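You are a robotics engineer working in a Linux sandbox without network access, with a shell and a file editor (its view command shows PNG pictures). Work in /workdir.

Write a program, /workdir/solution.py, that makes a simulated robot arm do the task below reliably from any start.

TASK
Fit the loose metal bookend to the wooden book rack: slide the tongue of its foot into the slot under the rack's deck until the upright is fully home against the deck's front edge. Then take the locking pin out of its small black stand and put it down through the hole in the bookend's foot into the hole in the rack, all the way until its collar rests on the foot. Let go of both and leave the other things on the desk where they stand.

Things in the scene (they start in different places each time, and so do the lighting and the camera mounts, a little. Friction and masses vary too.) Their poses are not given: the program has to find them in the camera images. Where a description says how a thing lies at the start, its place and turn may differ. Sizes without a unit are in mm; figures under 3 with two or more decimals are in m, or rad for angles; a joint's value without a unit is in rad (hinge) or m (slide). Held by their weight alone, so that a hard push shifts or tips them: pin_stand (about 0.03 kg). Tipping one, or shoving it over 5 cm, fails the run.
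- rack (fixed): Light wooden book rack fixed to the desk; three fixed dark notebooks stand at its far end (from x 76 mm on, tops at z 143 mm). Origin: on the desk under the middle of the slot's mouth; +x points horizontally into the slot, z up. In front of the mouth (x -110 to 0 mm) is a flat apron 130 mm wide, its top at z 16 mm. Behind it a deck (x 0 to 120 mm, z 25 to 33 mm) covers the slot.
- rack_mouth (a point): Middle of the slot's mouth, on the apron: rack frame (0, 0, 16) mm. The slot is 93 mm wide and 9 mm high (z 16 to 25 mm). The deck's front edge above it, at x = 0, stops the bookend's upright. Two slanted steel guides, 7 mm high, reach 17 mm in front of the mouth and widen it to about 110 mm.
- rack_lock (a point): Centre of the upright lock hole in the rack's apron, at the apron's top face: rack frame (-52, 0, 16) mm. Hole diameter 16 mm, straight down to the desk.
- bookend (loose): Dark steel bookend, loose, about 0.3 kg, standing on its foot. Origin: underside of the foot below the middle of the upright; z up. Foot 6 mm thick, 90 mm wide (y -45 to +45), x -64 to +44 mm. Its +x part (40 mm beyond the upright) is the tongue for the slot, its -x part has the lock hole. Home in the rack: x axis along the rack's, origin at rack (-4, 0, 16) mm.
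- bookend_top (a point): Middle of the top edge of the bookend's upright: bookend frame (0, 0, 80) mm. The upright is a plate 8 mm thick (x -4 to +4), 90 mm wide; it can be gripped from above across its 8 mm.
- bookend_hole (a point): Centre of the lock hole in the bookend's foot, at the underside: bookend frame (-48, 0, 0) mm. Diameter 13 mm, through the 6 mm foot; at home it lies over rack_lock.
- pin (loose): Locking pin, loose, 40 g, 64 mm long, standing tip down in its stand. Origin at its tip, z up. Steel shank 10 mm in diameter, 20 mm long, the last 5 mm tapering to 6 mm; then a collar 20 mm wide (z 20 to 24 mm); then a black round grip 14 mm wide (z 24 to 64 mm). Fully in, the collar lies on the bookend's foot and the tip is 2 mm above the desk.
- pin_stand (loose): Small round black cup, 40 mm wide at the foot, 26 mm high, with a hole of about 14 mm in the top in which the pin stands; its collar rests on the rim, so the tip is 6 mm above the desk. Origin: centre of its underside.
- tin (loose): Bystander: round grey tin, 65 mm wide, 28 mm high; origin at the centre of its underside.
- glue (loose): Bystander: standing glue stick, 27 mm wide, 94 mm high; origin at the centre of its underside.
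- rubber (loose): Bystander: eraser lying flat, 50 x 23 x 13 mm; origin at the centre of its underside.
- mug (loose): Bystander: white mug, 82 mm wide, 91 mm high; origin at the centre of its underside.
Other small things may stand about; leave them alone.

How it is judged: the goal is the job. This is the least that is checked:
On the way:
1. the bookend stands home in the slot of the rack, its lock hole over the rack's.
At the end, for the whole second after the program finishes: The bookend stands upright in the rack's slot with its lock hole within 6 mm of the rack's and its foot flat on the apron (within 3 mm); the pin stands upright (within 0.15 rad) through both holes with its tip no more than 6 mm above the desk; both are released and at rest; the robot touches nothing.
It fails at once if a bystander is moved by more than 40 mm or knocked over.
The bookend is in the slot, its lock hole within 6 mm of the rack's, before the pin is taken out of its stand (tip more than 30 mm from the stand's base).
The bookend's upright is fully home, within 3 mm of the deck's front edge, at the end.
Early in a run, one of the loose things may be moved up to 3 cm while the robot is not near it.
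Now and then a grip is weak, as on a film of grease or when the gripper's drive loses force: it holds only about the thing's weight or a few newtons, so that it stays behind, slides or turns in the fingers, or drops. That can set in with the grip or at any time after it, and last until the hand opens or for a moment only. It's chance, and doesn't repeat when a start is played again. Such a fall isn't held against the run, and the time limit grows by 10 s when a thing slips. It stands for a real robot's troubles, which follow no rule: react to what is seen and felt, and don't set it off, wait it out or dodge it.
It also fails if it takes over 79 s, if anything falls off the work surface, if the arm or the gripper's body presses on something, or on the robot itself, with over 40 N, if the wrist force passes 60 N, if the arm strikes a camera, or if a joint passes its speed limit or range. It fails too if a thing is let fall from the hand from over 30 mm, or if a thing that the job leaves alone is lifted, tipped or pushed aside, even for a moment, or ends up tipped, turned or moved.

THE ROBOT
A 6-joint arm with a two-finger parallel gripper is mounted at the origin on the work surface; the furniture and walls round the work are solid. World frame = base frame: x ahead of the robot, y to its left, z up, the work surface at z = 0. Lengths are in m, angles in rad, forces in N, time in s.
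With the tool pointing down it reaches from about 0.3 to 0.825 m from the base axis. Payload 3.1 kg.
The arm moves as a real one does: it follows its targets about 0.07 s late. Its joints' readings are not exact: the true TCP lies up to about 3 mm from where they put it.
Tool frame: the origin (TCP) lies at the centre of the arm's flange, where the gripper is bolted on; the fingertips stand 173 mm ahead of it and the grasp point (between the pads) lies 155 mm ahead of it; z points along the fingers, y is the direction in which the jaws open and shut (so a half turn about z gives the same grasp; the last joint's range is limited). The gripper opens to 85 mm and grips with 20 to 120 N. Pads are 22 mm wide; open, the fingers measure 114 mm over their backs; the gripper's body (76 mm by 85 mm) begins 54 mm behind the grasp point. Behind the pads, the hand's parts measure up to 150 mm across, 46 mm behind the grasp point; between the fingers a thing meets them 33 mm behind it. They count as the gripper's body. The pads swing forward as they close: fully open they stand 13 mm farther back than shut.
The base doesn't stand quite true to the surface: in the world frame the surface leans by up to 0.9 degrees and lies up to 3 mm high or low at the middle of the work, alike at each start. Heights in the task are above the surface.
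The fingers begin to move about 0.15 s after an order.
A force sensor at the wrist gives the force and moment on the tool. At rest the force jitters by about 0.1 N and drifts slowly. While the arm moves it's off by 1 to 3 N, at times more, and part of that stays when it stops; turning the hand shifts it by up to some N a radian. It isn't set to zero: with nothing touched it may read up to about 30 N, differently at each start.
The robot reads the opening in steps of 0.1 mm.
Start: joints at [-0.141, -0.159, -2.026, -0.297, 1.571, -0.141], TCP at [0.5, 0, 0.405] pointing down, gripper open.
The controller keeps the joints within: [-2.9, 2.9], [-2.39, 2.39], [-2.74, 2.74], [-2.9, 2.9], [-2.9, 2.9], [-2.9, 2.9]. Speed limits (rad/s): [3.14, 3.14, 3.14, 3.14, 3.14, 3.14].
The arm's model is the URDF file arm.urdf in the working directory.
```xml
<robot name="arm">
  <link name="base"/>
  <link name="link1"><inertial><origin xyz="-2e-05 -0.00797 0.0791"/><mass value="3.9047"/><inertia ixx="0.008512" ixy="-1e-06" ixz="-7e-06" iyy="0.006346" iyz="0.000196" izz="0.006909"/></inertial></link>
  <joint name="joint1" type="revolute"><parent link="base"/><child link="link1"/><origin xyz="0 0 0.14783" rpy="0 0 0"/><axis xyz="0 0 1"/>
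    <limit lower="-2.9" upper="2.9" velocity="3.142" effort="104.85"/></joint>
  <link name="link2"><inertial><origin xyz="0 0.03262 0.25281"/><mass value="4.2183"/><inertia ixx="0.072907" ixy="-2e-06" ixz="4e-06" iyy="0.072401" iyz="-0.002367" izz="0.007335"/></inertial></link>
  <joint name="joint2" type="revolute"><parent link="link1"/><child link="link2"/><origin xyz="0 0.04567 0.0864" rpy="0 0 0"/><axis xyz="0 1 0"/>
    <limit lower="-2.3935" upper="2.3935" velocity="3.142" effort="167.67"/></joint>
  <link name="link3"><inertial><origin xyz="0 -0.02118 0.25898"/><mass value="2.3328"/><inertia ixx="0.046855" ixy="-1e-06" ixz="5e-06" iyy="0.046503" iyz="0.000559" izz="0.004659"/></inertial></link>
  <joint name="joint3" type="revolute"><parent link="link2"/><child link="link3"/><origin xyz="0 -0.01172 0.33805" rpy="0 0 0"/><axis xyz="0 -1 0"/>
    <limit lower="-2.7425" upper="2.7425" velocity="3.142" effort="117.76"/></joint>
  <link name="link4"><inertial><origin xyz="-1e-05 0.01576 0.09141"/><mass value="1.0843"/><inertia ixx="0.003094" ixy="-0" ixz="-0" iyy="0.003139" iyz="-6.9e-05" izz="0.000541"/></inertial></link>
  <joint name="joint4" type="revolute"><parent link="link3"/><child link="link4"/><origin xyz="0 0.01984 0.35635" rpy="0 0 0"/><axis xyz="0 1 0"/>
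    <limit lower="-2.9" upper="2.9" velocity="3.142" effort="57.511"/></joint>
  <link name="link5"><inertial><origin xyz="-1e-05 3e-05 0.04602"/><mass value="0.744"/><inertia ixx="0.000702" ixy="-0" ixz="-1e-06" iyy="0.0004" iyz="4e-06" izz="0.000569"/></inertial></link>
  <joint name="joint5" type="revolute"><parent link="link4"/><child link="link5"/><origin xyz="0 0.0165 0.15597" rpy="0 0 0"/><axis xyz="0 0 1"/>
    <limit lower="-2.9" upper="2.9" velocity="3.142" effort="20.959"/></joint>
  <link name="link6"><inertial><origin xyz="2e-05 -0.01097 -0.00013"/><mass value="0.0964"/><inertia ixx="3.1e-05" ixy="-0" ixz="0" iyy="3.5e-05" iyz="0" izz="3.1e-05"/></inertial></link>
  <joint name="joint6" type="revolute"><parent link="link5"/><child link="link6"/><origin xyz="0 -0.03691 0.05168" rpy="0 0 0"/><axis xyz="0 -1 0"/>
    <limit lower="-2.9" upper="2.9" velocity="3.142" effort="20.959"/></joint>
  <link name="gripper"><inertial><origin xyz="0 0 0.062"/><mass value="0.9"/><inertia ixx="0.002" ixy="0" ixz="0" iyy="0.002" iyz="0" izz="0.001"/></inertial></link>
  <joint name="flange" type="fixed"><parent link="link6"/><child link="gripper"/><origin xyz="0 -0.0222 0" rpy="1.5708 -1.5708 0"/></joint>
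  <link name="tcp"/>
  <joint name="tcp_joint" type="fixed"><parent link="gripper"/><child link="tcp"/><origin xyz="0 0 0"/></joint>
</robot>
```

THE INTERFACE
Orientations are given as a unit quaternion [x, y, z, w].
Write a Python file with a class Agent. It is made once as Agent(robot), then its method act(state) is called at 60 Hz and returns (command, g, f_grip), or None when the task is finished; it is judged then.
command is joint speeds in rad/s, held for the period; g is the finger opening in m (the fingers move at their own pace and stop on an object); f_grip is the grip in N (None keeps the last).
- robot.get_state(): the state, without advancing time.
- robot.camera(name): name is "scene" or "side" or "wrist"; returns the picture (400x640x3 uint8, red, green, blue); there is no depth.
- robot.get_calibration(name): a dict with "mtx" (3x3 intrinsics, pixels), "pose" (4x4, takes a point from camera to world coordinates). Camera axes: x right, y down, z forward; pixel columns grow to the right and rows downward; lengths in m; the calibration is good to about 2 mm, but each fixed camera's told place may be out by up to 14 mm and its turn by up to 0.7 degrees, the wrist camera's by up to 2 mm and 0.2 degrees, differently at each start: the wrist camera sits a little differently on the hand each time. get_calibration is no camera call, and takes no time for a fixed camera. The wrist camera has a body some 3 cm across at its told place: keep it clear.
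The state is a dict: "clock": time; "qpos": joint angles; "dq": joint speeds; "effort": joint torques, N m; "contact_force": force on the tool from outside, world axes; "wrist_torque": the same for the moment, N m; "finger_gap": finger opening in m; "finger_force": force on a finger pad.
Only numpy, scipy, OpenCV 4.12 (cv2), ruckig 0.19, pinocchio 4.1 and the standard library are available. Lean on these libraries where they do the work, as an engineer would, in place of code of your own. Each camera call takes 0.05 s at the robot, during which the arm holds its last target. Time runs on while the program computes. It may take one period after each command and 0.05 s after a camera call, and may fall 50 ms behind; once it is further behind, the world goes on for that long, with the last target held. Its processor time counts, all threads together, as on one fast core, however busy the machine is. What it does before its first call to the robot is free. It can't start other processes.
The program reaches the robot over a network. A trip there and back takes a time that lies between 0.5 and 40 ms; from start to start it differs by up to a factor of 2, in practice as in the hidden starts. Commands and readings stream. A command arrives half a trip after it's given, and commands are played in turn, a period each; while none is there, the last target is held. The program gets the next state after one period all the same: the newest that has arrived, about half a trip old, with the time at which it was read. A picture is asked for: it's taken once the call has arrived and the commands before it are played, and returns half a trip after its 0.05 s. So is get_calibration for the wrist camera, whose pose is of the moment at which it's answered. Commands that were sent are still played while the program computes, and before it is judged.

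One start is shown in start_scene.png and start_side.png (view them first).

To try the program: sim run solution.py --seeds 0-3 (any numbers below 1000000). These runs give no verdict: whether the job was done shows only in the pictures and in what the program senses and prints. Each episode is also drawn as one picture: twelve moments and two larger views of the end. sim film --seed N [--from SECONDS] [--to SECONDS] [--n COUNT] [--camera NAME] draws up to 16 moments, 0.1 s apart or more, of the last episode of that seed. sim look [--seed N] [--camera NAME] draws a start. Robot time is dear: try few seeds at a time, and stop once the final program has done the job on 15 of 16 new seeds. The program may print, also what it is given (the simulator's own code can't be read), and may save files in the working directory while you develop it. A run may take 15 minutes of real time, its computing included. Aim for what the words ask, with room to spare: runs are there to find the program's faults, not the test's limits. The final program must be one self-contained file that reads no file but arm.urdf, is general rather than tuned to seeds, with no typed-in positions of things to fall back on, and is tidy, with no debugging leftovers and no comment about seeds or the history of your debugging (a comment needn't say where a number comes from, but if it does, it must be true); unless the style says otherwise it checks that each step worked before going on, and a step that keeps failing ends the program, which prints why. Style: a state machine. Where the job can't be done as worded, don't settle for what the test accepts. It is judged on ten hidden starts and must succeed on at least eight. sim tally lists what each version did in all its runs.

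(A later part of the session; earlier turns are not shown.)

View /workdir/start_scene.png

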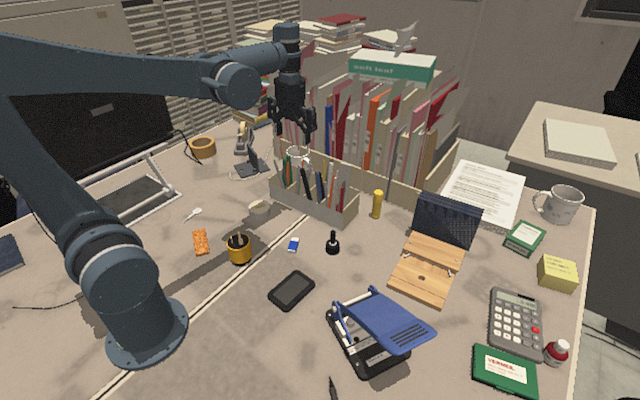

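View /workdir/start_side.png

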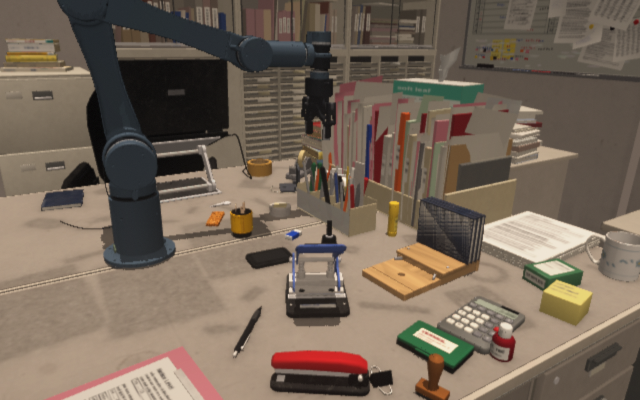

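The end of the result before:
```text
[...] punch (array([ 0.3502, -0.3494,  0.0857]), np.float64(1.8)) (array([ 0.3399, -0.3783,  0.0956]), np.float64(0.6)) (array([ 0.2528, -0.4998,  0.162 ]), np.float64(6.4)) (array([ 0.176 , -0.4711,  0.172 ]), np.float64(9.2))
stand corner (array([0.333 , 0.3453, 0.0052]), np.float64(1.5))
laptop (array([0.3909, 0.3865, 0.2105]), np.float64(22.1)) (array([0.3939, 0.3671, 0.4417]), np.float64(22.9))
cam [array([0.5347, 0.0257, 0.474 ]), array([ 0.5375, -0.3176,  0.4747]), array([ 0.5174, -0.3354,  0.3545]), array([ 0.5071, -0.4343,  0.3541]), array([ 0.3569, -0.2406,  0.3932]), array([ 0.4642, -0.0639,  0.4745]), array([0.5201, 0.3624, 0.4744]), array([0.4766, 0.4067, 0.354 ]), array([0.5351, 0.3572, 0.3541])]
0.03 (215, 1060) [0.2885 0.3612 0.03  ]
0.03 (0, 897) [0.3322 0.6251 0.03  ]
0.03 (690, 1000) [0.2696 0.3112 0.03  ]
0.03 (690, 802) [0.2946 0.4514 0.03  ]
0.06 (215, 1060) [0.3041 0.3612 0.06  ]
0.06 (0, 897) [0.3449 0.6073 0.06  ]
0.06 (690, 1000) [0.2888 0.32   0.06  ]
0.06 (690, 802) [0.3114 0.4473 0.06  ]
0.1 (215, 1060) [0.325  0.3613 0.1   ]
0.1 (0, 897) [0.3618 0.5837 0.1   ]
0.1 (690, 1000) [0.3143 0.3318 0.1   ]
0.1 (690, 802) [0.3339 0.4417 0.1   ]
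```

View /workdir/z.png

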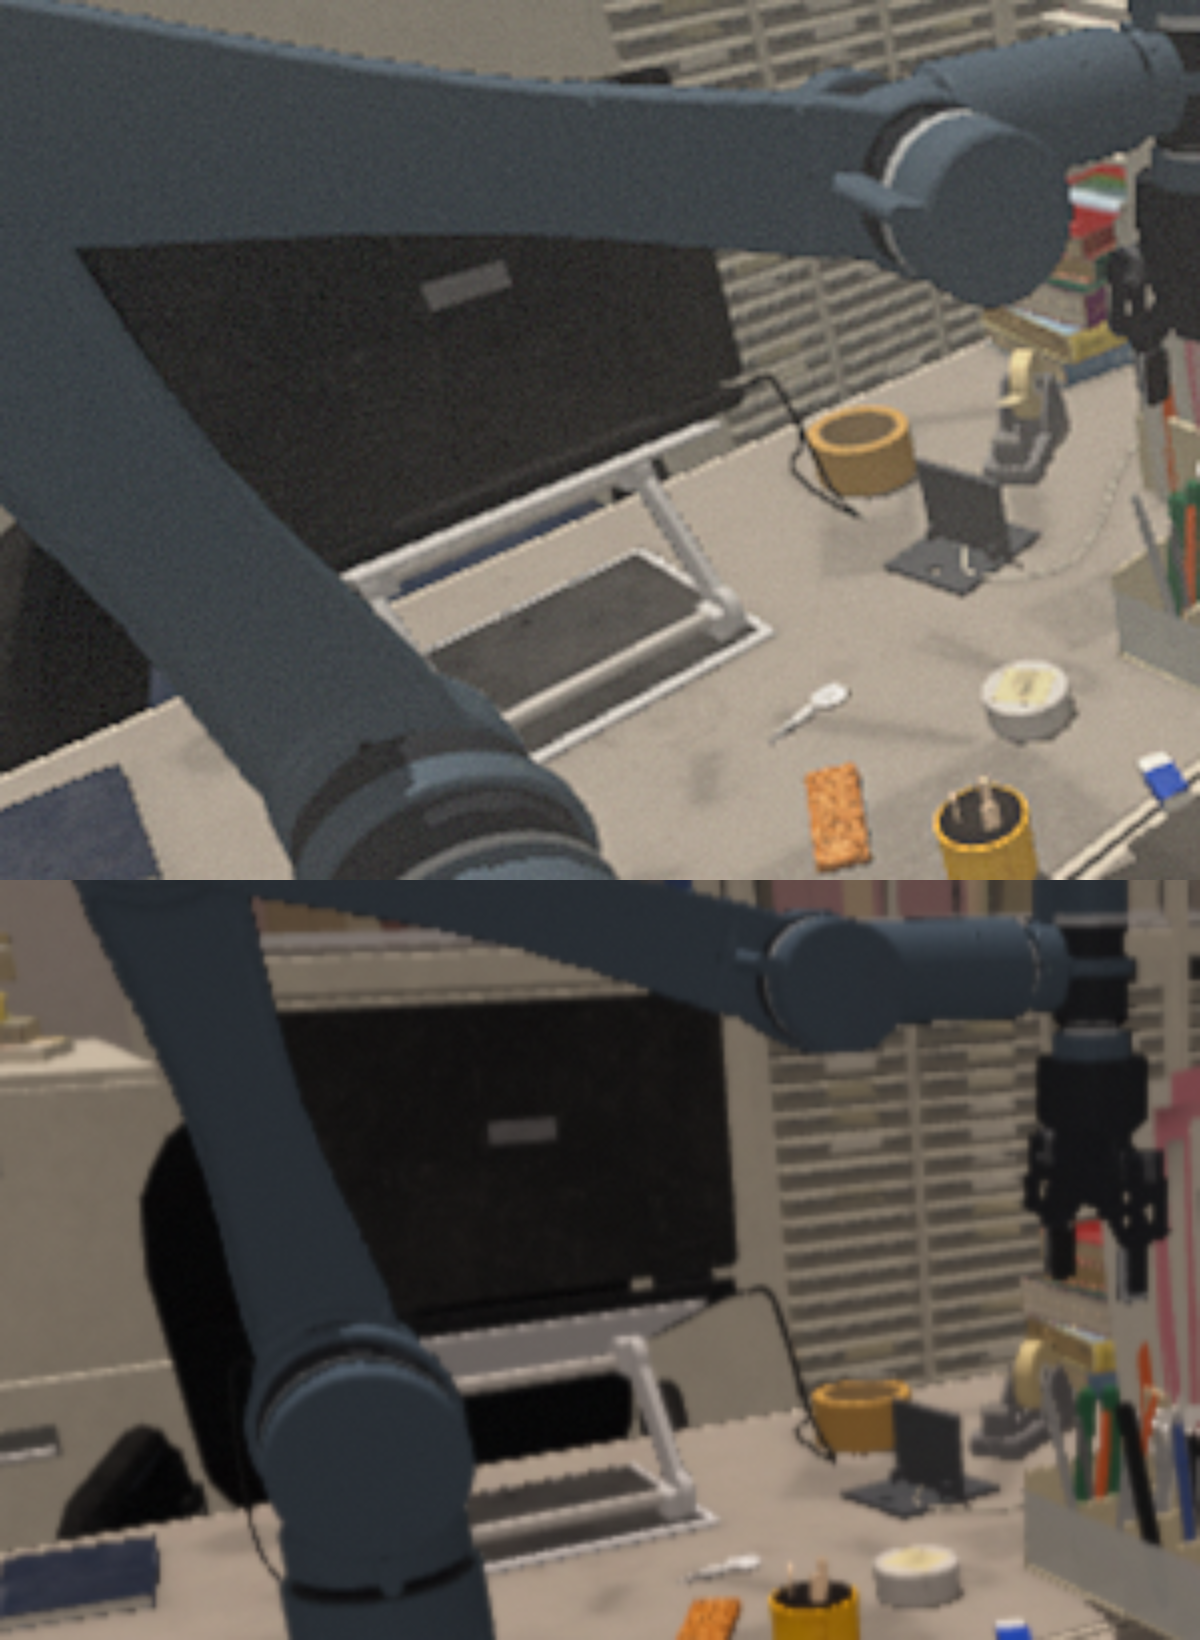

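```bash
cd /workdir; sed -i '/^print(.blackpen/,$d' t3.py; cat >> t3.py <<'E'
print('laptop',tri((185,126,'scene'),(213.8,140,'side')),tri((167,47.5,'scene'),(210,67.5,'side')))
print('stand',tri((193,187.5,'scene'),(209,200,'side')))
print('plug',tri((160,1015),(690,862)),tri((183,126,'scene'),(160,1015),(690,862)))
print('bookend',tri((229.5,145,'scene'),(253.5,170,'side')),tri((250,151,'scene'),(270,175,'side')))
for s,p in {7:(57,500-375),9:(1243-1170,482-375),14:(655-585,1248-1125),4:(148,112),11:(680-585,893-750),13:(130,1222-1125),8:(722-585,482-375),10:(112,893-750)}.items():
    o,d=ray(170+p[0]/1.5,100+p[1]/1.5,'scene');print(s,o-d*o[2]/d[2])
E
python t3.py
```

```text
laptop (array([0.4014, 0.4209, 0.1848]), np.float64(5.7)) (array([0.404 , 0.3932, 0.4281]), np.float64(5.8))
stand (array([ 0.3451,  0.383 , -0.0129]), np.float64(5.3))
plug (array([0.382 , 0.4095, 0.1911]), np.float64(0.4)) (array([0.3888, 0.4072, 0.1993]), np.float64(3.1))
bookend (array([0.5338, 0.3985, 0.0581]), np.float64(7.6)) (array([0.5506, 0.3056, 0.0572]), np.float64(7.5))
7 [0.3883 0.3443 0.    ]
9 [0.4567 0.3735 0.    ]
14 [0.4113 0.3263 0.    ]
4 [0.5499 0.2123 0.    ]
11 [0.3978 0.2217 0.    ]
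13 [0.5687 0.2942 0.    ]
8 [0.5488 0.2485 0.    ]
10 [0.4202 0.1917 0.    ]
```

```bash
cd /workdir; cat > vis.py <<'E'
from dataclasses import dataclass

import cv2
import numpy as np
import pinocchio
from scipy.optimize import least_squares

cv2.setNumThreads(1)
MM = 1e-3
UP = np.array([0.0, 0.0, 1.0])

# ---------------------------------------------------------------- poses


def pose(xyz=(0, 0, 0), turn=(0, 0, 0)):
    """4x4 transform from a position and a rotation vector."""
    T = np.eye(4)
    T[:3, :3] = pinocchio.exp3(np.array(turn, float))
    T[:3, 3] = xyz
    return T


def nudged(T, shift=(0, 0, 0), turn=(0, 0, 0)):
    """T shifted along, and turned on the spot about, the world's axes."""
    out = pose(T[:3, 3] + shift, turn)
    out[:3, :3] = out[:3, :3] @ T[:3, :3]
    return out


def offset(A, B):
    """The shift and turn, in world axes, that take pose A to pose B."""
    return np.concatenate([B[:3, 3] - A[:3, 3], pinocchio.log3(B[:3, :3] @ A[:3, :3].T)])


def apply(T, points):
    return np.asarray(points) @ T[:3, :3].T + T[:3, 3]


def heading(T):
    return np.arctan2(T[1, 0], T[0, 0])


inv = np.linalg.inv
norm = np.linalg.norm

# ---------------------------------------------------------------- shapes


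def box(x0, x1, y0, y1, z0, z1):
    """Corners of a box given in mm."""
    return np.array([(x, y, z) for x in (x0, x1) for y in (y0, y1) for z in (z0, z1)]) * MM


def rings(*sections, x=0.0):
    """Points on horizontal circles, each given as (diameter, height) in mm."""
    a = np.linspace(0, 2 * np.pi, 24, endpoint=False)
    return np.vstack([np.c_[x + d / 2 * np.cos(a), d / 2 * np.sin(a), np.full(a.size, z)]
                      for d, z in sections]) * MM


@dataclass
class Part:
    """A convex piece of a thing, or the rim of a hole in it."""
    points: np.ndarray
    cue: str = ""            # the map in which it stands out; none if it only hides others
    hidden_by: tuple = ()    # the parts over which its outline is lost
    hole: bool = False


RACK = {
    "apron": Part(box(-110, 5, -65, 65, 0, 16), "wood", ("deck", "books")),
    "deck": Part(box(0, 120, -70, 70, 25, 33), "wood", ("apron", "books")),
    "books": Part(box(72, 124, -78, 78, 25, 146)),
    "rim": Part(rings((16, 16), x=-52), "wood", ("floor", "books"), hole=True),
    "floor": Part(rings((16, 0), x=-52), "wood", ("rim", "books"), hole=True),
}
BOOKEND = {
    "foot": Part(box(-64, 44, -45, 45, 0, 6), "steel", ("upright",)),
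    "upright": Part(box(-4, 4, -45, 45, 3, 79), "steel", ("foot",)),
    "rim": Part(rings((13, 6), x=-48), "steel", ("floor", "upright"), hole=True),
    "floor": Part(rings((13, 0), x=-48), "steel", ("rim", "upright"), hole=True),
}
PIN_IN_STAND = {
    "grip": Part(rings((14, 24), (14, 64)), "black", ("stand",)),
    "collar": Part(rings((20, 21), (20, 24)), "bright", ("grip",)),
    "stand": Part(rings((40, -6), (34, 20)), "black", ("grip",)),
}

# ---------------------------------------------------------------- vision


def fingertip(gap):
    """How far the fingertips stand ahead of the flange."""
    return (173 - 13 * (gap / 0.085) ** 2) * MM


class View:
    """A wrist picture, as maps in which a real outline is a step of about 1 or more.

    The ratio of red to blue, taken against the desk's, does not change in a shadow.
    """

    def __init__(self, image, calibration, tool, gap):
        self.mtx, self.camera, self.tool = calibration["mtx"], calibration["pose"], tool
        log = cv2.GaussianBlur(np.log(image.astype(np.float32) + 6), (0, 0), 0.8)
        warmth = log[..., 0] - log[..., 2]
        warmth -= np.median(warmth[np.abs(warmth - 0.15) < 0.15])
        light = log[..., 1] - np.median(log[..., 1])
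        self.cues = {"wood": np.clip(warmth / 0.2, 0, 2.5), "steel": np.clip(-warmth / 0.07, -8, 4),
                     "black": -light / 0.25, "bright": light / 0.25}
        self.free = np.ones(image.shape[:2], np.uint8)
        inner, tip = gap / MM / 2 - 2, fingertip(gap) / MM + 2
        for side in (1, -1):
            for finger in (box(-13, 13, inner, inner + 19, 110, tip), box(-22, 22, inner, inner + 45, 90, tip - 38)):
                corners = self.project(apply(tool, finger * (1, side, 1)))
                cv2.fillConvexPoly(self.free, cv2.convexHull(corners.astype(np.int32)), 0)

    def project(self, points, mount=np.eye(4)):
        p = apply(inv(self.camera @ mount), points) @ self.mtx.T
        return p[:, :2] / np.maximum(p[:, 2:], 0.01)

    def on_plane(self, pixel, height):
        ray = self.camera[:3, :3] @ np.linalg.solve(self.mtx, [*pixel, 1])
        return self.camera[:3, 3] + ray * (height - self.camera[2, 3]) / ray[2]


def sample(image, pixels):
    pixels = pixels.astype(np.float32)
    return cv2.remap(image, pixels[..., 0], pixels[..., 1], cv2.INTER_LINEAR)


def outline(shape, T, view, mount):
    """Points on the visible outline of a shape: (cue, points in its frame, pixels, outward normals) by part."""
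    hulls = {}
    for name, part in shape.items():
        pixels = view.project(apply(T, part.points), mount)
        order = cv2.convexHull(pixels.astype(np.float32), returnPoints=False).ravel()
        sides = np.roll(pixels[order], -1, 0) - pixels[order]
        lengths = norm(sides, axis=1) + 1e-9
        hulls[name] = order, pixels[order], lengths, sides[:, ::-1] * (1, -1) / lengths[:, None]
    for name, part in shape.items():
        if not part.cue:
            continue
        order, _, lengths, normals = hulls[name]
        ends = np.cumsum(lengths)
        count = int(np.clip(ends[-1] / 4, 24, 120))
        along = (np.arange(count) + 0.5) * ends[-1] / count
        side = np.searchsorted(ends, along)
        rest = ((ends[side] - along) / lengths[side])[:, None]
        points = rest * part.points[order[side]] + (1 - rest) * part.points[np.roll(order, -1)[side]]
        pixels = view.project(apply(T, points), mount)
        keep = np.ones(count, bool)
        for other in part.hidden_by:
            _, corners, _, outward = hulls[other]
            outside = (pixels @ outward.T - np.sum(corners * outward, 1)).max(1)
            keep &= outside < 0 if shape[other].hole else outside > 1.5
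        if keep.any():
            yield part.cue, points[keep], pixels[keep], normals[side][keep] * (-1 if part.hole else 1)


def match_edges(shape, T, view, mount, reach):
    """Look for the picture's edges within `reach` pixels of the outline.

    One row for each outline point: the point (3), the edge's pixel (2), the normal (2), the distance
    to the edge (inf if there is none, nan if the place can't be seen).
    """
    steps = np.arange(-reach - 1.5, reach + 1.6, 0.5)
    rows = []
    for cue, points, pixels, normals in outline(shape, T, view, mount):
        lines = pixels[:, None] + steps[:, None] * normals[:, None]
        profile, free = sample(view.cues[cue], lines), sample(view.free, lines)
        fall = (profile[:, :-4] - profile[:, 4:]) * free[:, :-4] * free[:, 4:]
        before, here, after = fall[:, :-2], fall[:, 1:-1], fall[:, 2:]
        peaks = (here > 0.5) & (here >= before) & (here > after)
        merit = peaks * np.minimum(here, 2) * np.exp(-0.5 * (steps[3:-3] / reach) ** 2)
        best = np.arange(len(points)), merit.argmax(1)
        bend = np.minimum(before[best] - 2 * here[best] + after[best], -1e-6)
        distance = steps[3:-3][best[1]] + np.clip(0.25 * (before[best] - after[best]) / bend, -0.5, 0.5)
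        edges = pixels + distance[:, None] * normals
        distance[~peaks[best]] = np.inf
        distance[~free[:, np.abs(steps) <= 3].all(1)] = np.nan
        rows.append(np.c_[points, edges, normals, distance])
    return np.vstack(rows)


@dataclass
class Fit:
    pose: np.ndarray
    score: float          # share of the outline that lies on edges in the pictures
    mount: np.ndarray     # correction to the camera's place on the hand


def fit(shape, views, guess, spread, reaches=(10, 5, 3, 2), fit_mount=False):
    """Move a shape from `guess` until its outline lies on the edges in all views.

    `spread` is the uncertainty of the guess, in shift along and turn about the world's axes.
    """
    spread = np.r_[spread, [1.2 * MM] * 3, [0.002] * 3] if fit_mount else np.asarray(spread)

    def unpack(x):
        x = x * spread
        return nudged(guess, x[:3], x[3:6]), pose(x[6:9], x[9:]) if fit_mount else np.eye(4)

    def residuals(x, matches, scale):
        T, mount = unpack(x)
        r = np.concatenate([np.sum((view.project(apply(T, m[:, :3]), mount) - m[:, 3:5]) * m[:, 5:7], 1)
                            for view, m in zip(views, matches)])
        return np.concatenate([0.6 * r / (1 + (r / scale) ** 2) ** 0.4, x])

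    x = np.zeros(len(spread))
    for reach in reaches:
        T, mount = unpack(x)
        matches = [match_edges(shape, T, view, mount, reach) for view in views]
        matches = [m[np.isfinite(m[:, 7])] for m in matches]
        x = least_squares(residuals, x, args=(matches, reach / 3), method="lm", ftol=1e-3, x_scale=1.0).x
    T, mount = unpack(x)
    distance = np.concatenate([match_edges(shape, T, view, mount, 2)[:, 7] for view in views])
    visible = max(np.sum(~np.isnan(distance)), 0.6 * distance.size)
    return Fit(T, np.sum(np.abs(distance) < 1.5) / visible, mount)


def search(shape, view, mask, attitudes, spread, tries=4):
    """Find a shape anywhere in a picture, resting on the desk in one of the `attitudes`.

    Its silhouettes are slid over each patch of `mask` that has a likely size; the best few are fitted.
    """
    def silhouette(T):
        hulls = [cv2.convexHull((view.project(apply(T, part.points)) / 2).round().astype(np.int32))
                 for part in shape.values() if part.cue and not part.hole]
        left, top, width, height = cv2.boundingRect(np.vstack(hulls))
        body = np.zeros((height + 8, width + 8), np.float32)
        for hull in hulls:
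            cv2.fillConvexPoly(body, hull - (left - 4, top - 4), 1)
        return body, np.array([left - 4, top - 4])

    pad, play = 200, 14
    mask = cv2.morphologyEx(mask.astype(np.uint8) & view.free, cv2.MORPH_OPEN, np.ones((5, 5), np.uint8))
    votes = np.pad((2 * mask.astype(np.float32) - view.free)[::2, ::2], pad)
    middle = np.vstack([part.points for part in shape.values() if part.cue and not part.hole]).mean(0)
    _, _, stats, centres = cv2.connectedComponentsWithStats(mask)
    candidates = []
    for area, centre in zip(stats[1:, cv2.CC_STAT_AREA] / 4, centres[1:]):
        for attitude in attitudes:
            anchor = apply(attitude, middle)
            body, corner = silhouette(nudged(attitude, view.on_plane(centre, anchor[2]) - anchor))
            if not 0.25 < area / body.sum() < 3:
                break
            border = cv2.dilate(body, np.ones((7, 7), np.uint8)) - body
            left, top = np.maximum(corner + pad - play, 0)
            patch = votes[top:top + body.shape[0] + 2 * play, left:left + body.shape[1] + 2 * play]
            template = body / body.sum() - border / border.sum()
            _, merit, _, at = cv2.minMaxLoc(cv2.matchTemplate(patch, template, cv2.TM_CCORR))
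            place = view.on_plane(centre + 2 * (np.array(at) - play), anchor[2])
            candidates.append((merit, nudged(attitude, place - anchor)))
    candidates.sort(key=lambda c: -c[0])
    fits = [fit(shape, [view], T, spread) for _, T in candidates[:tries]]
    return max(fits, key=lambda f: f.score, default=Fit(np.eye(4), 0.0, np.eye(4)))
E
cat > dbg.py <<'E'
import numpy as np,cv2
np.set_printoptions(precision=1,suppress=True,linewidth=200)
def draw(S,shape,T,v,im,mount=np.eye(4),size=480,crop=True):
    m=S.match_edges(shape,T,v,mount,2);p=v.project(S.apply(T,m[:,:3]),mount)
    c=(p.min(0)+p.max(0))/2;r=(p.max(0)-p.min(0)).max()/2+12;k=size/2/r
    A=np.array([[k,0,size/2-k*c[0]],[0,k,size/2-k*c[1]]])
    o=cv2.warpAffine((255*(im[...,::-1]/255)**.7).astype(np.uint8),A,(size,size),flags=cv2.INTER_CUBIC)
    for q,d in zip(p,m[:,7]):
        cv2.circle(o,tuple((A@[*q,1]).round().astype(int).tolist()),1,(255,0,0) if np.isnan(d) else (0,255,0) if abs(d)<1.5 else (0,0,255),-1)
    return o
def sheet(I,fn,n=4):
    I=I+[I[0]*0]*(-len(I)%n);cv2.imwrite(fn,np.vstack([np.hstack(I[i:i+n]) for i in range(0,len(I),n)]))
def ps(T):return f"{T[:3,3]*1e3} n{np.degrees(T[:2,2]).round(2).tolist()} yaw {np.degrees(np.arctan2(T[1,0],T[0,0])):.2f}"
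E
cat > t4.py <<'E'
import pickle,glob,time,vis as S
from vis import *;from dbg import *
I=[]
for f in sorted(glob.glob('d/p1_*')):
    F,V,L=pickle.load(open(f,'rb'));W=[View(*v,.085) for v in V];print(f)
    sp=[.05,.05,.005,.01,.01,.5]
    Y=[pose(turn=(0,0,a)) for a in np.arange(24)*np.pi/12]
    for nm,sh,ids,mk,att in (('rack',RACK,(1,2,3,4),lambda v:v.cues['wood']>1.3,Y),('be',BOOKEND,(6,7,8),lambda v:v.cues['steel']>1,Y),('pin',PIN_IN_STAND,(0,1,4),lambda v:v.cues['black']>2.7,[pose((0,0,.006))])):
        R=[]
        for i in ids:
            t=time.process_time();r=search(sh,W[i],mk(W[i]),att,sp);print(nm,i,round(r.score,2),ps(r.pose),round(time.process_time()-t,2));R.append(r)
        r=max(R,key=lambda r:r.score)
        for fm in (False,True):
            q=fit(sh,[W[i] for i in ids],r.pose,sp,fit_mount=fm);print('  all',round(q.score,2),ps(q.pose),offset(np.eye(4),q.mount)*1e3)
        for i in ids[-2 if nm=='rack' else -1:]:I.append(draw(S,sh,q.pose,W[i],V[i][0],q.mount))
sheet(I,'z.png')
E
OMP_NUM_THREADS=1 python t4.py
```

View /workdir/z.png

```text
d/p1_62962.pkl
rack 1 0.38 [ 539.7 -322.8    0.1] n[0.0, 0.01] yaw 160.80 0.19
rack 2 0.35 [ 527.1 -334.9   -2. ] n[0.01, -0.02] yaw 160.99 0.21
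rack 3 0.33 [ 495.7 -315.    -0.1] n[-0.03, 0.03] yaw -19.04 0.17
rack 4 1.0 [ 529.7 -331.6    1.7] n[0.09, 0.09] yaw -18.89 0.17
  all 0.68 [ 527.8 -326.5    0.6] n[0.45, 0.25] yaw -19.01 [0. 0. 0. 0. 0. 0.]
  all 0.99 [ 528.5 -329.     1.9] n[0.3, 0.56] yaw -18.84 [ 2.2 -0.7 -0.2  0.3  0.8 -1.9]
be 6 0.98 [415.1 296.2  -4.1] n[0.11, 0.03] yaw -17.90 0.2
be 7 1.0 [414.7 294.5  -3.2] n[0.16, 0.02] yaw -17.85 0.25
be 8 0.97 [416.2 297.4  -3.9] n[0.23, 0.22] yaw -17.93 0.18
  all 0.79 [415.5 297.   -5.1] n[0.67, 0.13] yaw -17.93 [0. 0. 0. 0. 0. 0.]
  all 0.97 [416.8 294.9  -4.5] n[0.73, 0.23] yaw -17.91 [ 1.9 -0.5 -0.2  0.6  1.  -0.2]
pin 0 0.88 [ 422.5 -109.8    5.4] n[0.06, 0.07] yaw 3.31 0.14
pin 1 0.94 [ 423.5 -106.     5.6] n[0.06, -0.04] yaw 5.24 0.15
pin 4 1.0 [ 425.1 -110.9    4.5] n[-0.05, -0.18] yaw 5.37 0.13
  all 0.56 [ 425.4 -110.3    2.8] n[-0.04, -0.31] yaw 18.95 [0. 0. 0. 0. 0. 0.]
  all 0.87 [ 423.8 -110.5    8.7] n[0.05, -0.26] yaw 13.21 [ 1.3 -0.   0.2  0.4  1.5  0.2]
d/p1_74626.pkl
rack 1 0.31 [ 509.5 -402.3   -2.7] n[0.01, 0.01] yaw -176.02 0.18
rack 2 0.17 [ 523.4 -400.9   -2.1] n[-0.01, 0.0] yaw -176.58 0.21
rack 3 0.11 [ 489.7 -407.3    0.9] n[0.01, 0.01] yaw 12.83 0.21
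rack 4 0.52 [ 504.7 -413.3   -0.2] n[-0.1, 0.27] yaw -174.58 0.19
  all 0.22 [ 499.1 -415.     1.5] n[-0.08, 0.43] yaw -173.63 [0. 0. 0. 0. 0. 0.]
  all 0.31 [ 498.7 -414.3    5.3] n[-0.36, 0.31] yaw -173.87 [-0.8 -1.   0.   1.5 -0.6  0.7]
be 6 0.97 [478.  355.9  -5.2] n[-0.02, 0.1] yaw 30.98 0.14
be 7 0.95 [478.6 354.2  -5.7] n[0.15, 0.17] yaw 31.14 0.19
be 8 0.95 [478.5 357.5  -5.2] n[0.01, 0.09] yaw 30.99 0.16
  all 0.64 [479.1 356.4  -0.4] n[0.3, 0.41] yaw 31.04 [0. 0. 0. 0. 0. 0.]
  all 0.96 [480.2 355.8  -5.9] n[0.28, 0.44] yaw 31.08 [ 1.6 -1.1 -0.4  1.4  0.1 -0.4]
pin 0 0.91 [ 400.  -228.4    5.4] n[0.11, 0.0] yaw -8.15 0.15
pin 1 0.91 [ 399.8 -223.2    5.4] n[0.1, -0.04] yaw 7.45 0.14
pin 4 0.98 [ 404.5 -227.7    7.3] n[0.01, 0.04] yaw -2.54 0.12
  all 0.68 [ 402.  -224.8   11.7] n[0.16, 0.06] yaw -1.54 [0. 0. 0. 0. 0. 0.]
  all 0.94 [ 402.5 -226.6   11.4] n[0.18, 0.05] yaw -21.46 [ 1.  -0.7  0.   1.1  1.   0.9]
d/p1_77265.pkl
rack 1 0.29 [ 546.9 -382.5    2.7] n[0.0, 0.04] yaw -16.02 0.18
rack 2 0.24 [ 536.5 -379.5    1.4] n[-0.03, 0.02] yaw -16.11 0.19
rack 3 0.49 [ 564.1 -392.9  -11. ] n[-0.08, -0.09] yaw 164.63 0.2
rack 4 0.53 [ 565.7 -401.3   -0.1] n[0.0, 0.0] yaw 164.27 0.16
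  all 0.13 [ 572.6 -399.3   -3.3] n[0.04, 0.1] yaw 160.51 [0. 0. 0. 0. 0. 0.]
  all 0.18 [ 567.9 -398.    -1. ] n[0.0, 0.19] yaw 163.47 [ 1.6  1.1  0.3 -1.   1.9  0.3]
be 6 0.97 [544.6 230.6  -4.3] n[-0.0, 0.16] yaw -49.32 0.14
be 7 0.99 [545.2 229.7  -6.7] n[0.09, 0.48] yaw -48.99 0.2
be 8 0.9 [544.3 231.6  -3.9] n[-0.15, 0.44] yaw -49.39 0.15
  all 0.97 [544.5 230.8  -5.2] n[0.62, 0.7] yaw -49.39 [0. 0. 0. 0. 0. 0.]
  all 0.98 [545.3 230.9  -5.5] n[0.29, 1.09] yaw -49.25 [ 0.5 -0.7 -0.1  0.5 -0.8 -0.5]
pin 0 0.91 [ 413.2 -199.1    5.3] n[0.1, 0.05] yaw -6.04 0.12
pin 1 0.94 [ 412.5 -194.5    5.7] n[0.14, -0.02] yaw -0.21 0.16
pin 4 1.0 [ 415.1 -195.7    7.1] n[0.01, -0.01] yaw -0.22 0.14
  all 0.95 [ 414.4 -196.2   11.3] n[0.2, -0.02] yaw 12.85 [0. 0. 0. 0. 0. 0.]
  all 0.94 [ 414.5 -196.2   10.7] n[0.21, 0.0] yaw 11.03 [-0.  -0.1  0.2  0.3 -0.2  0.4]
d/p1_91865.pkl
rack 1 0.31 [ 507.7 -426.2   -0.3] n[-0.02, -0.07] yaw -26.43 0.18
rack 2 0.3 [ 512.7 -427.4   -0.1] n[0.03, 0.01] yaw -24.23 0.21
rack 3 0.33 [ 522.3 -428.     0.9] n[-0.04, 0.01] yaw -24.86 0.2
rack 4 0.86 [ 558.8 -447.1    1.1] n[0.08, 0.15] yaw -24.54 0.18
  all 0.57 [ 553.7 -444.1    6.1] n[0.05, -0.09] yaw -24.72 [0. 0. 0. 0. 0. 0.]
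  all 0.84 [ 555.5 -446.6    1.3] n[0.47, 0.13] yaw -24.66 [ 1.1 -2.1 -0.6  1.9 -0.4 -1.1]
be 6 0.99 [377.6 253.6  -4.7] n[0.16, 0.0] yaw -26.69 0.17
be 7 1.0 [380.  252.9  -4. ] n[0.1, 0.04] yaw -26.58 0.22
be 8 0.96 [377.2 256.1  -4.4] n[0.45, 0.13] yaw -26.72 0.15
  all 0.71 [376.3 254.3  -5. ] n[0.39, 0.04] yaw -26.72 [0. 0. 0. 0. 0. 0.]
  all 0.98 [380.  255.4  -5.1] n[0.5, 0.26] yaw -26.69 [ 0.6 -2.  -0.7  2.  -0.7 -0.6]
pin 0 0.88 [ 425.2 -101.2    5.6] n[0.04, 0.08] yaw -1.94 0.13
pin 1 0.79 [426.3 -98.1   5.4] n[0.08, -0.05] yaw 6.52 0.14
pin 4 1.0 [430.9 -99.    4.6] n[0.03, -0.2] yaw 13.71 0.12
  all 0.52 [ 428.1 -100.7   10.2] n[0.04, -0.28] yaw 14.52 [0. 0. 0. 0. 0. 0.]
  all 0.9 [ 428.  -100.7    8. ] n[0.1, -0.38] yaw 15.99 [ 0.3 -1.2 -0.2  1.7  0.2  0.1]
```

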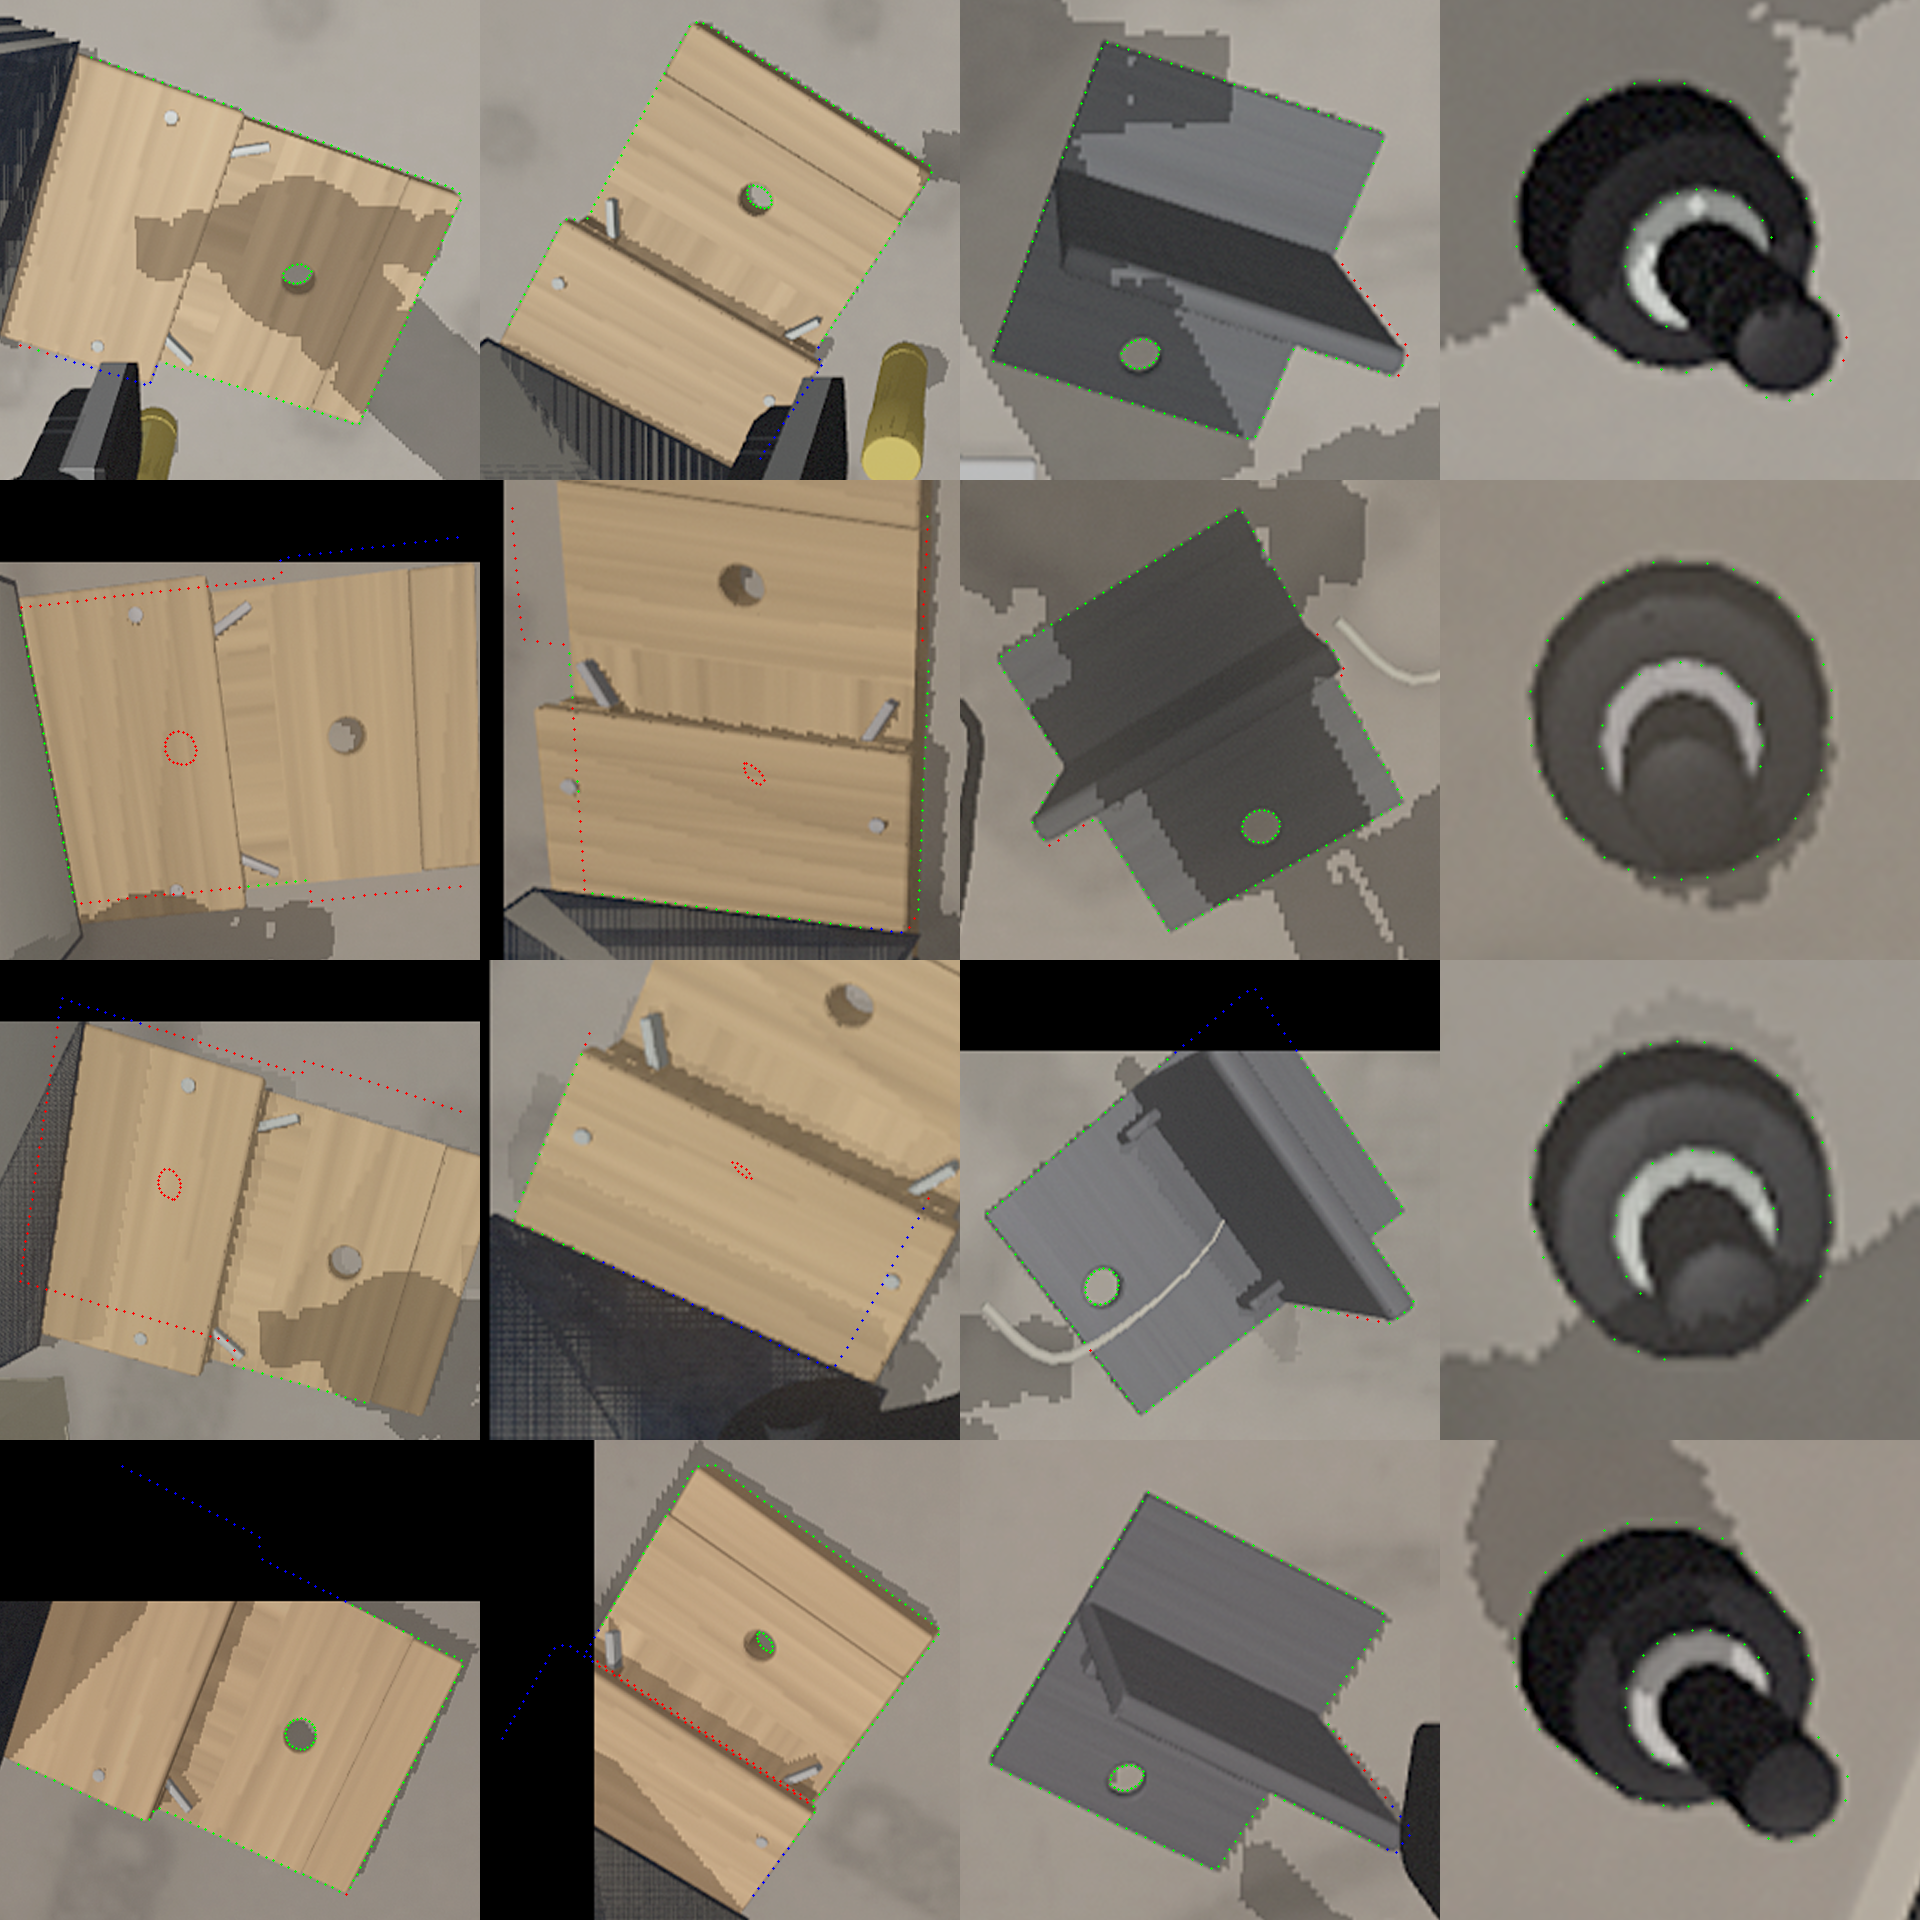

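```bash
cd /workdir; sed -e 's/for p in \[.*\]:/for p in [(.4,0,.68,0),(.37,.24,.68,0),(.37,.42,.68,0),(.62,.08,.62,0),(.62,-.12,.62,0),(.36,-.3,.5,0),(.32,-.46,.5,0)]:/; s/p1_/p2_/' probe1.py > probe2.py; sim run probe2.py --seeds 7 | head -3; python -c "
import pickle,glob,dbg,numpy as np
F,V,L=pickle.load(open(glob.glob('d/p2_*')[0],'rb'));dbg.sheet([v[0][...,::-1] for v in V]+[F['scene'][0][...,::-1],F['side'][0][...,::-1]],'z.png',3)"
```

View /workdir/z.png

```text
seed 7: ran (10.47 s)
  peaks (forces smoothed over 0.04 s; joint_speed as a share of its limit): {'wrist_N': 5.33, 'joint_speed': 0.5}
  printed:
```

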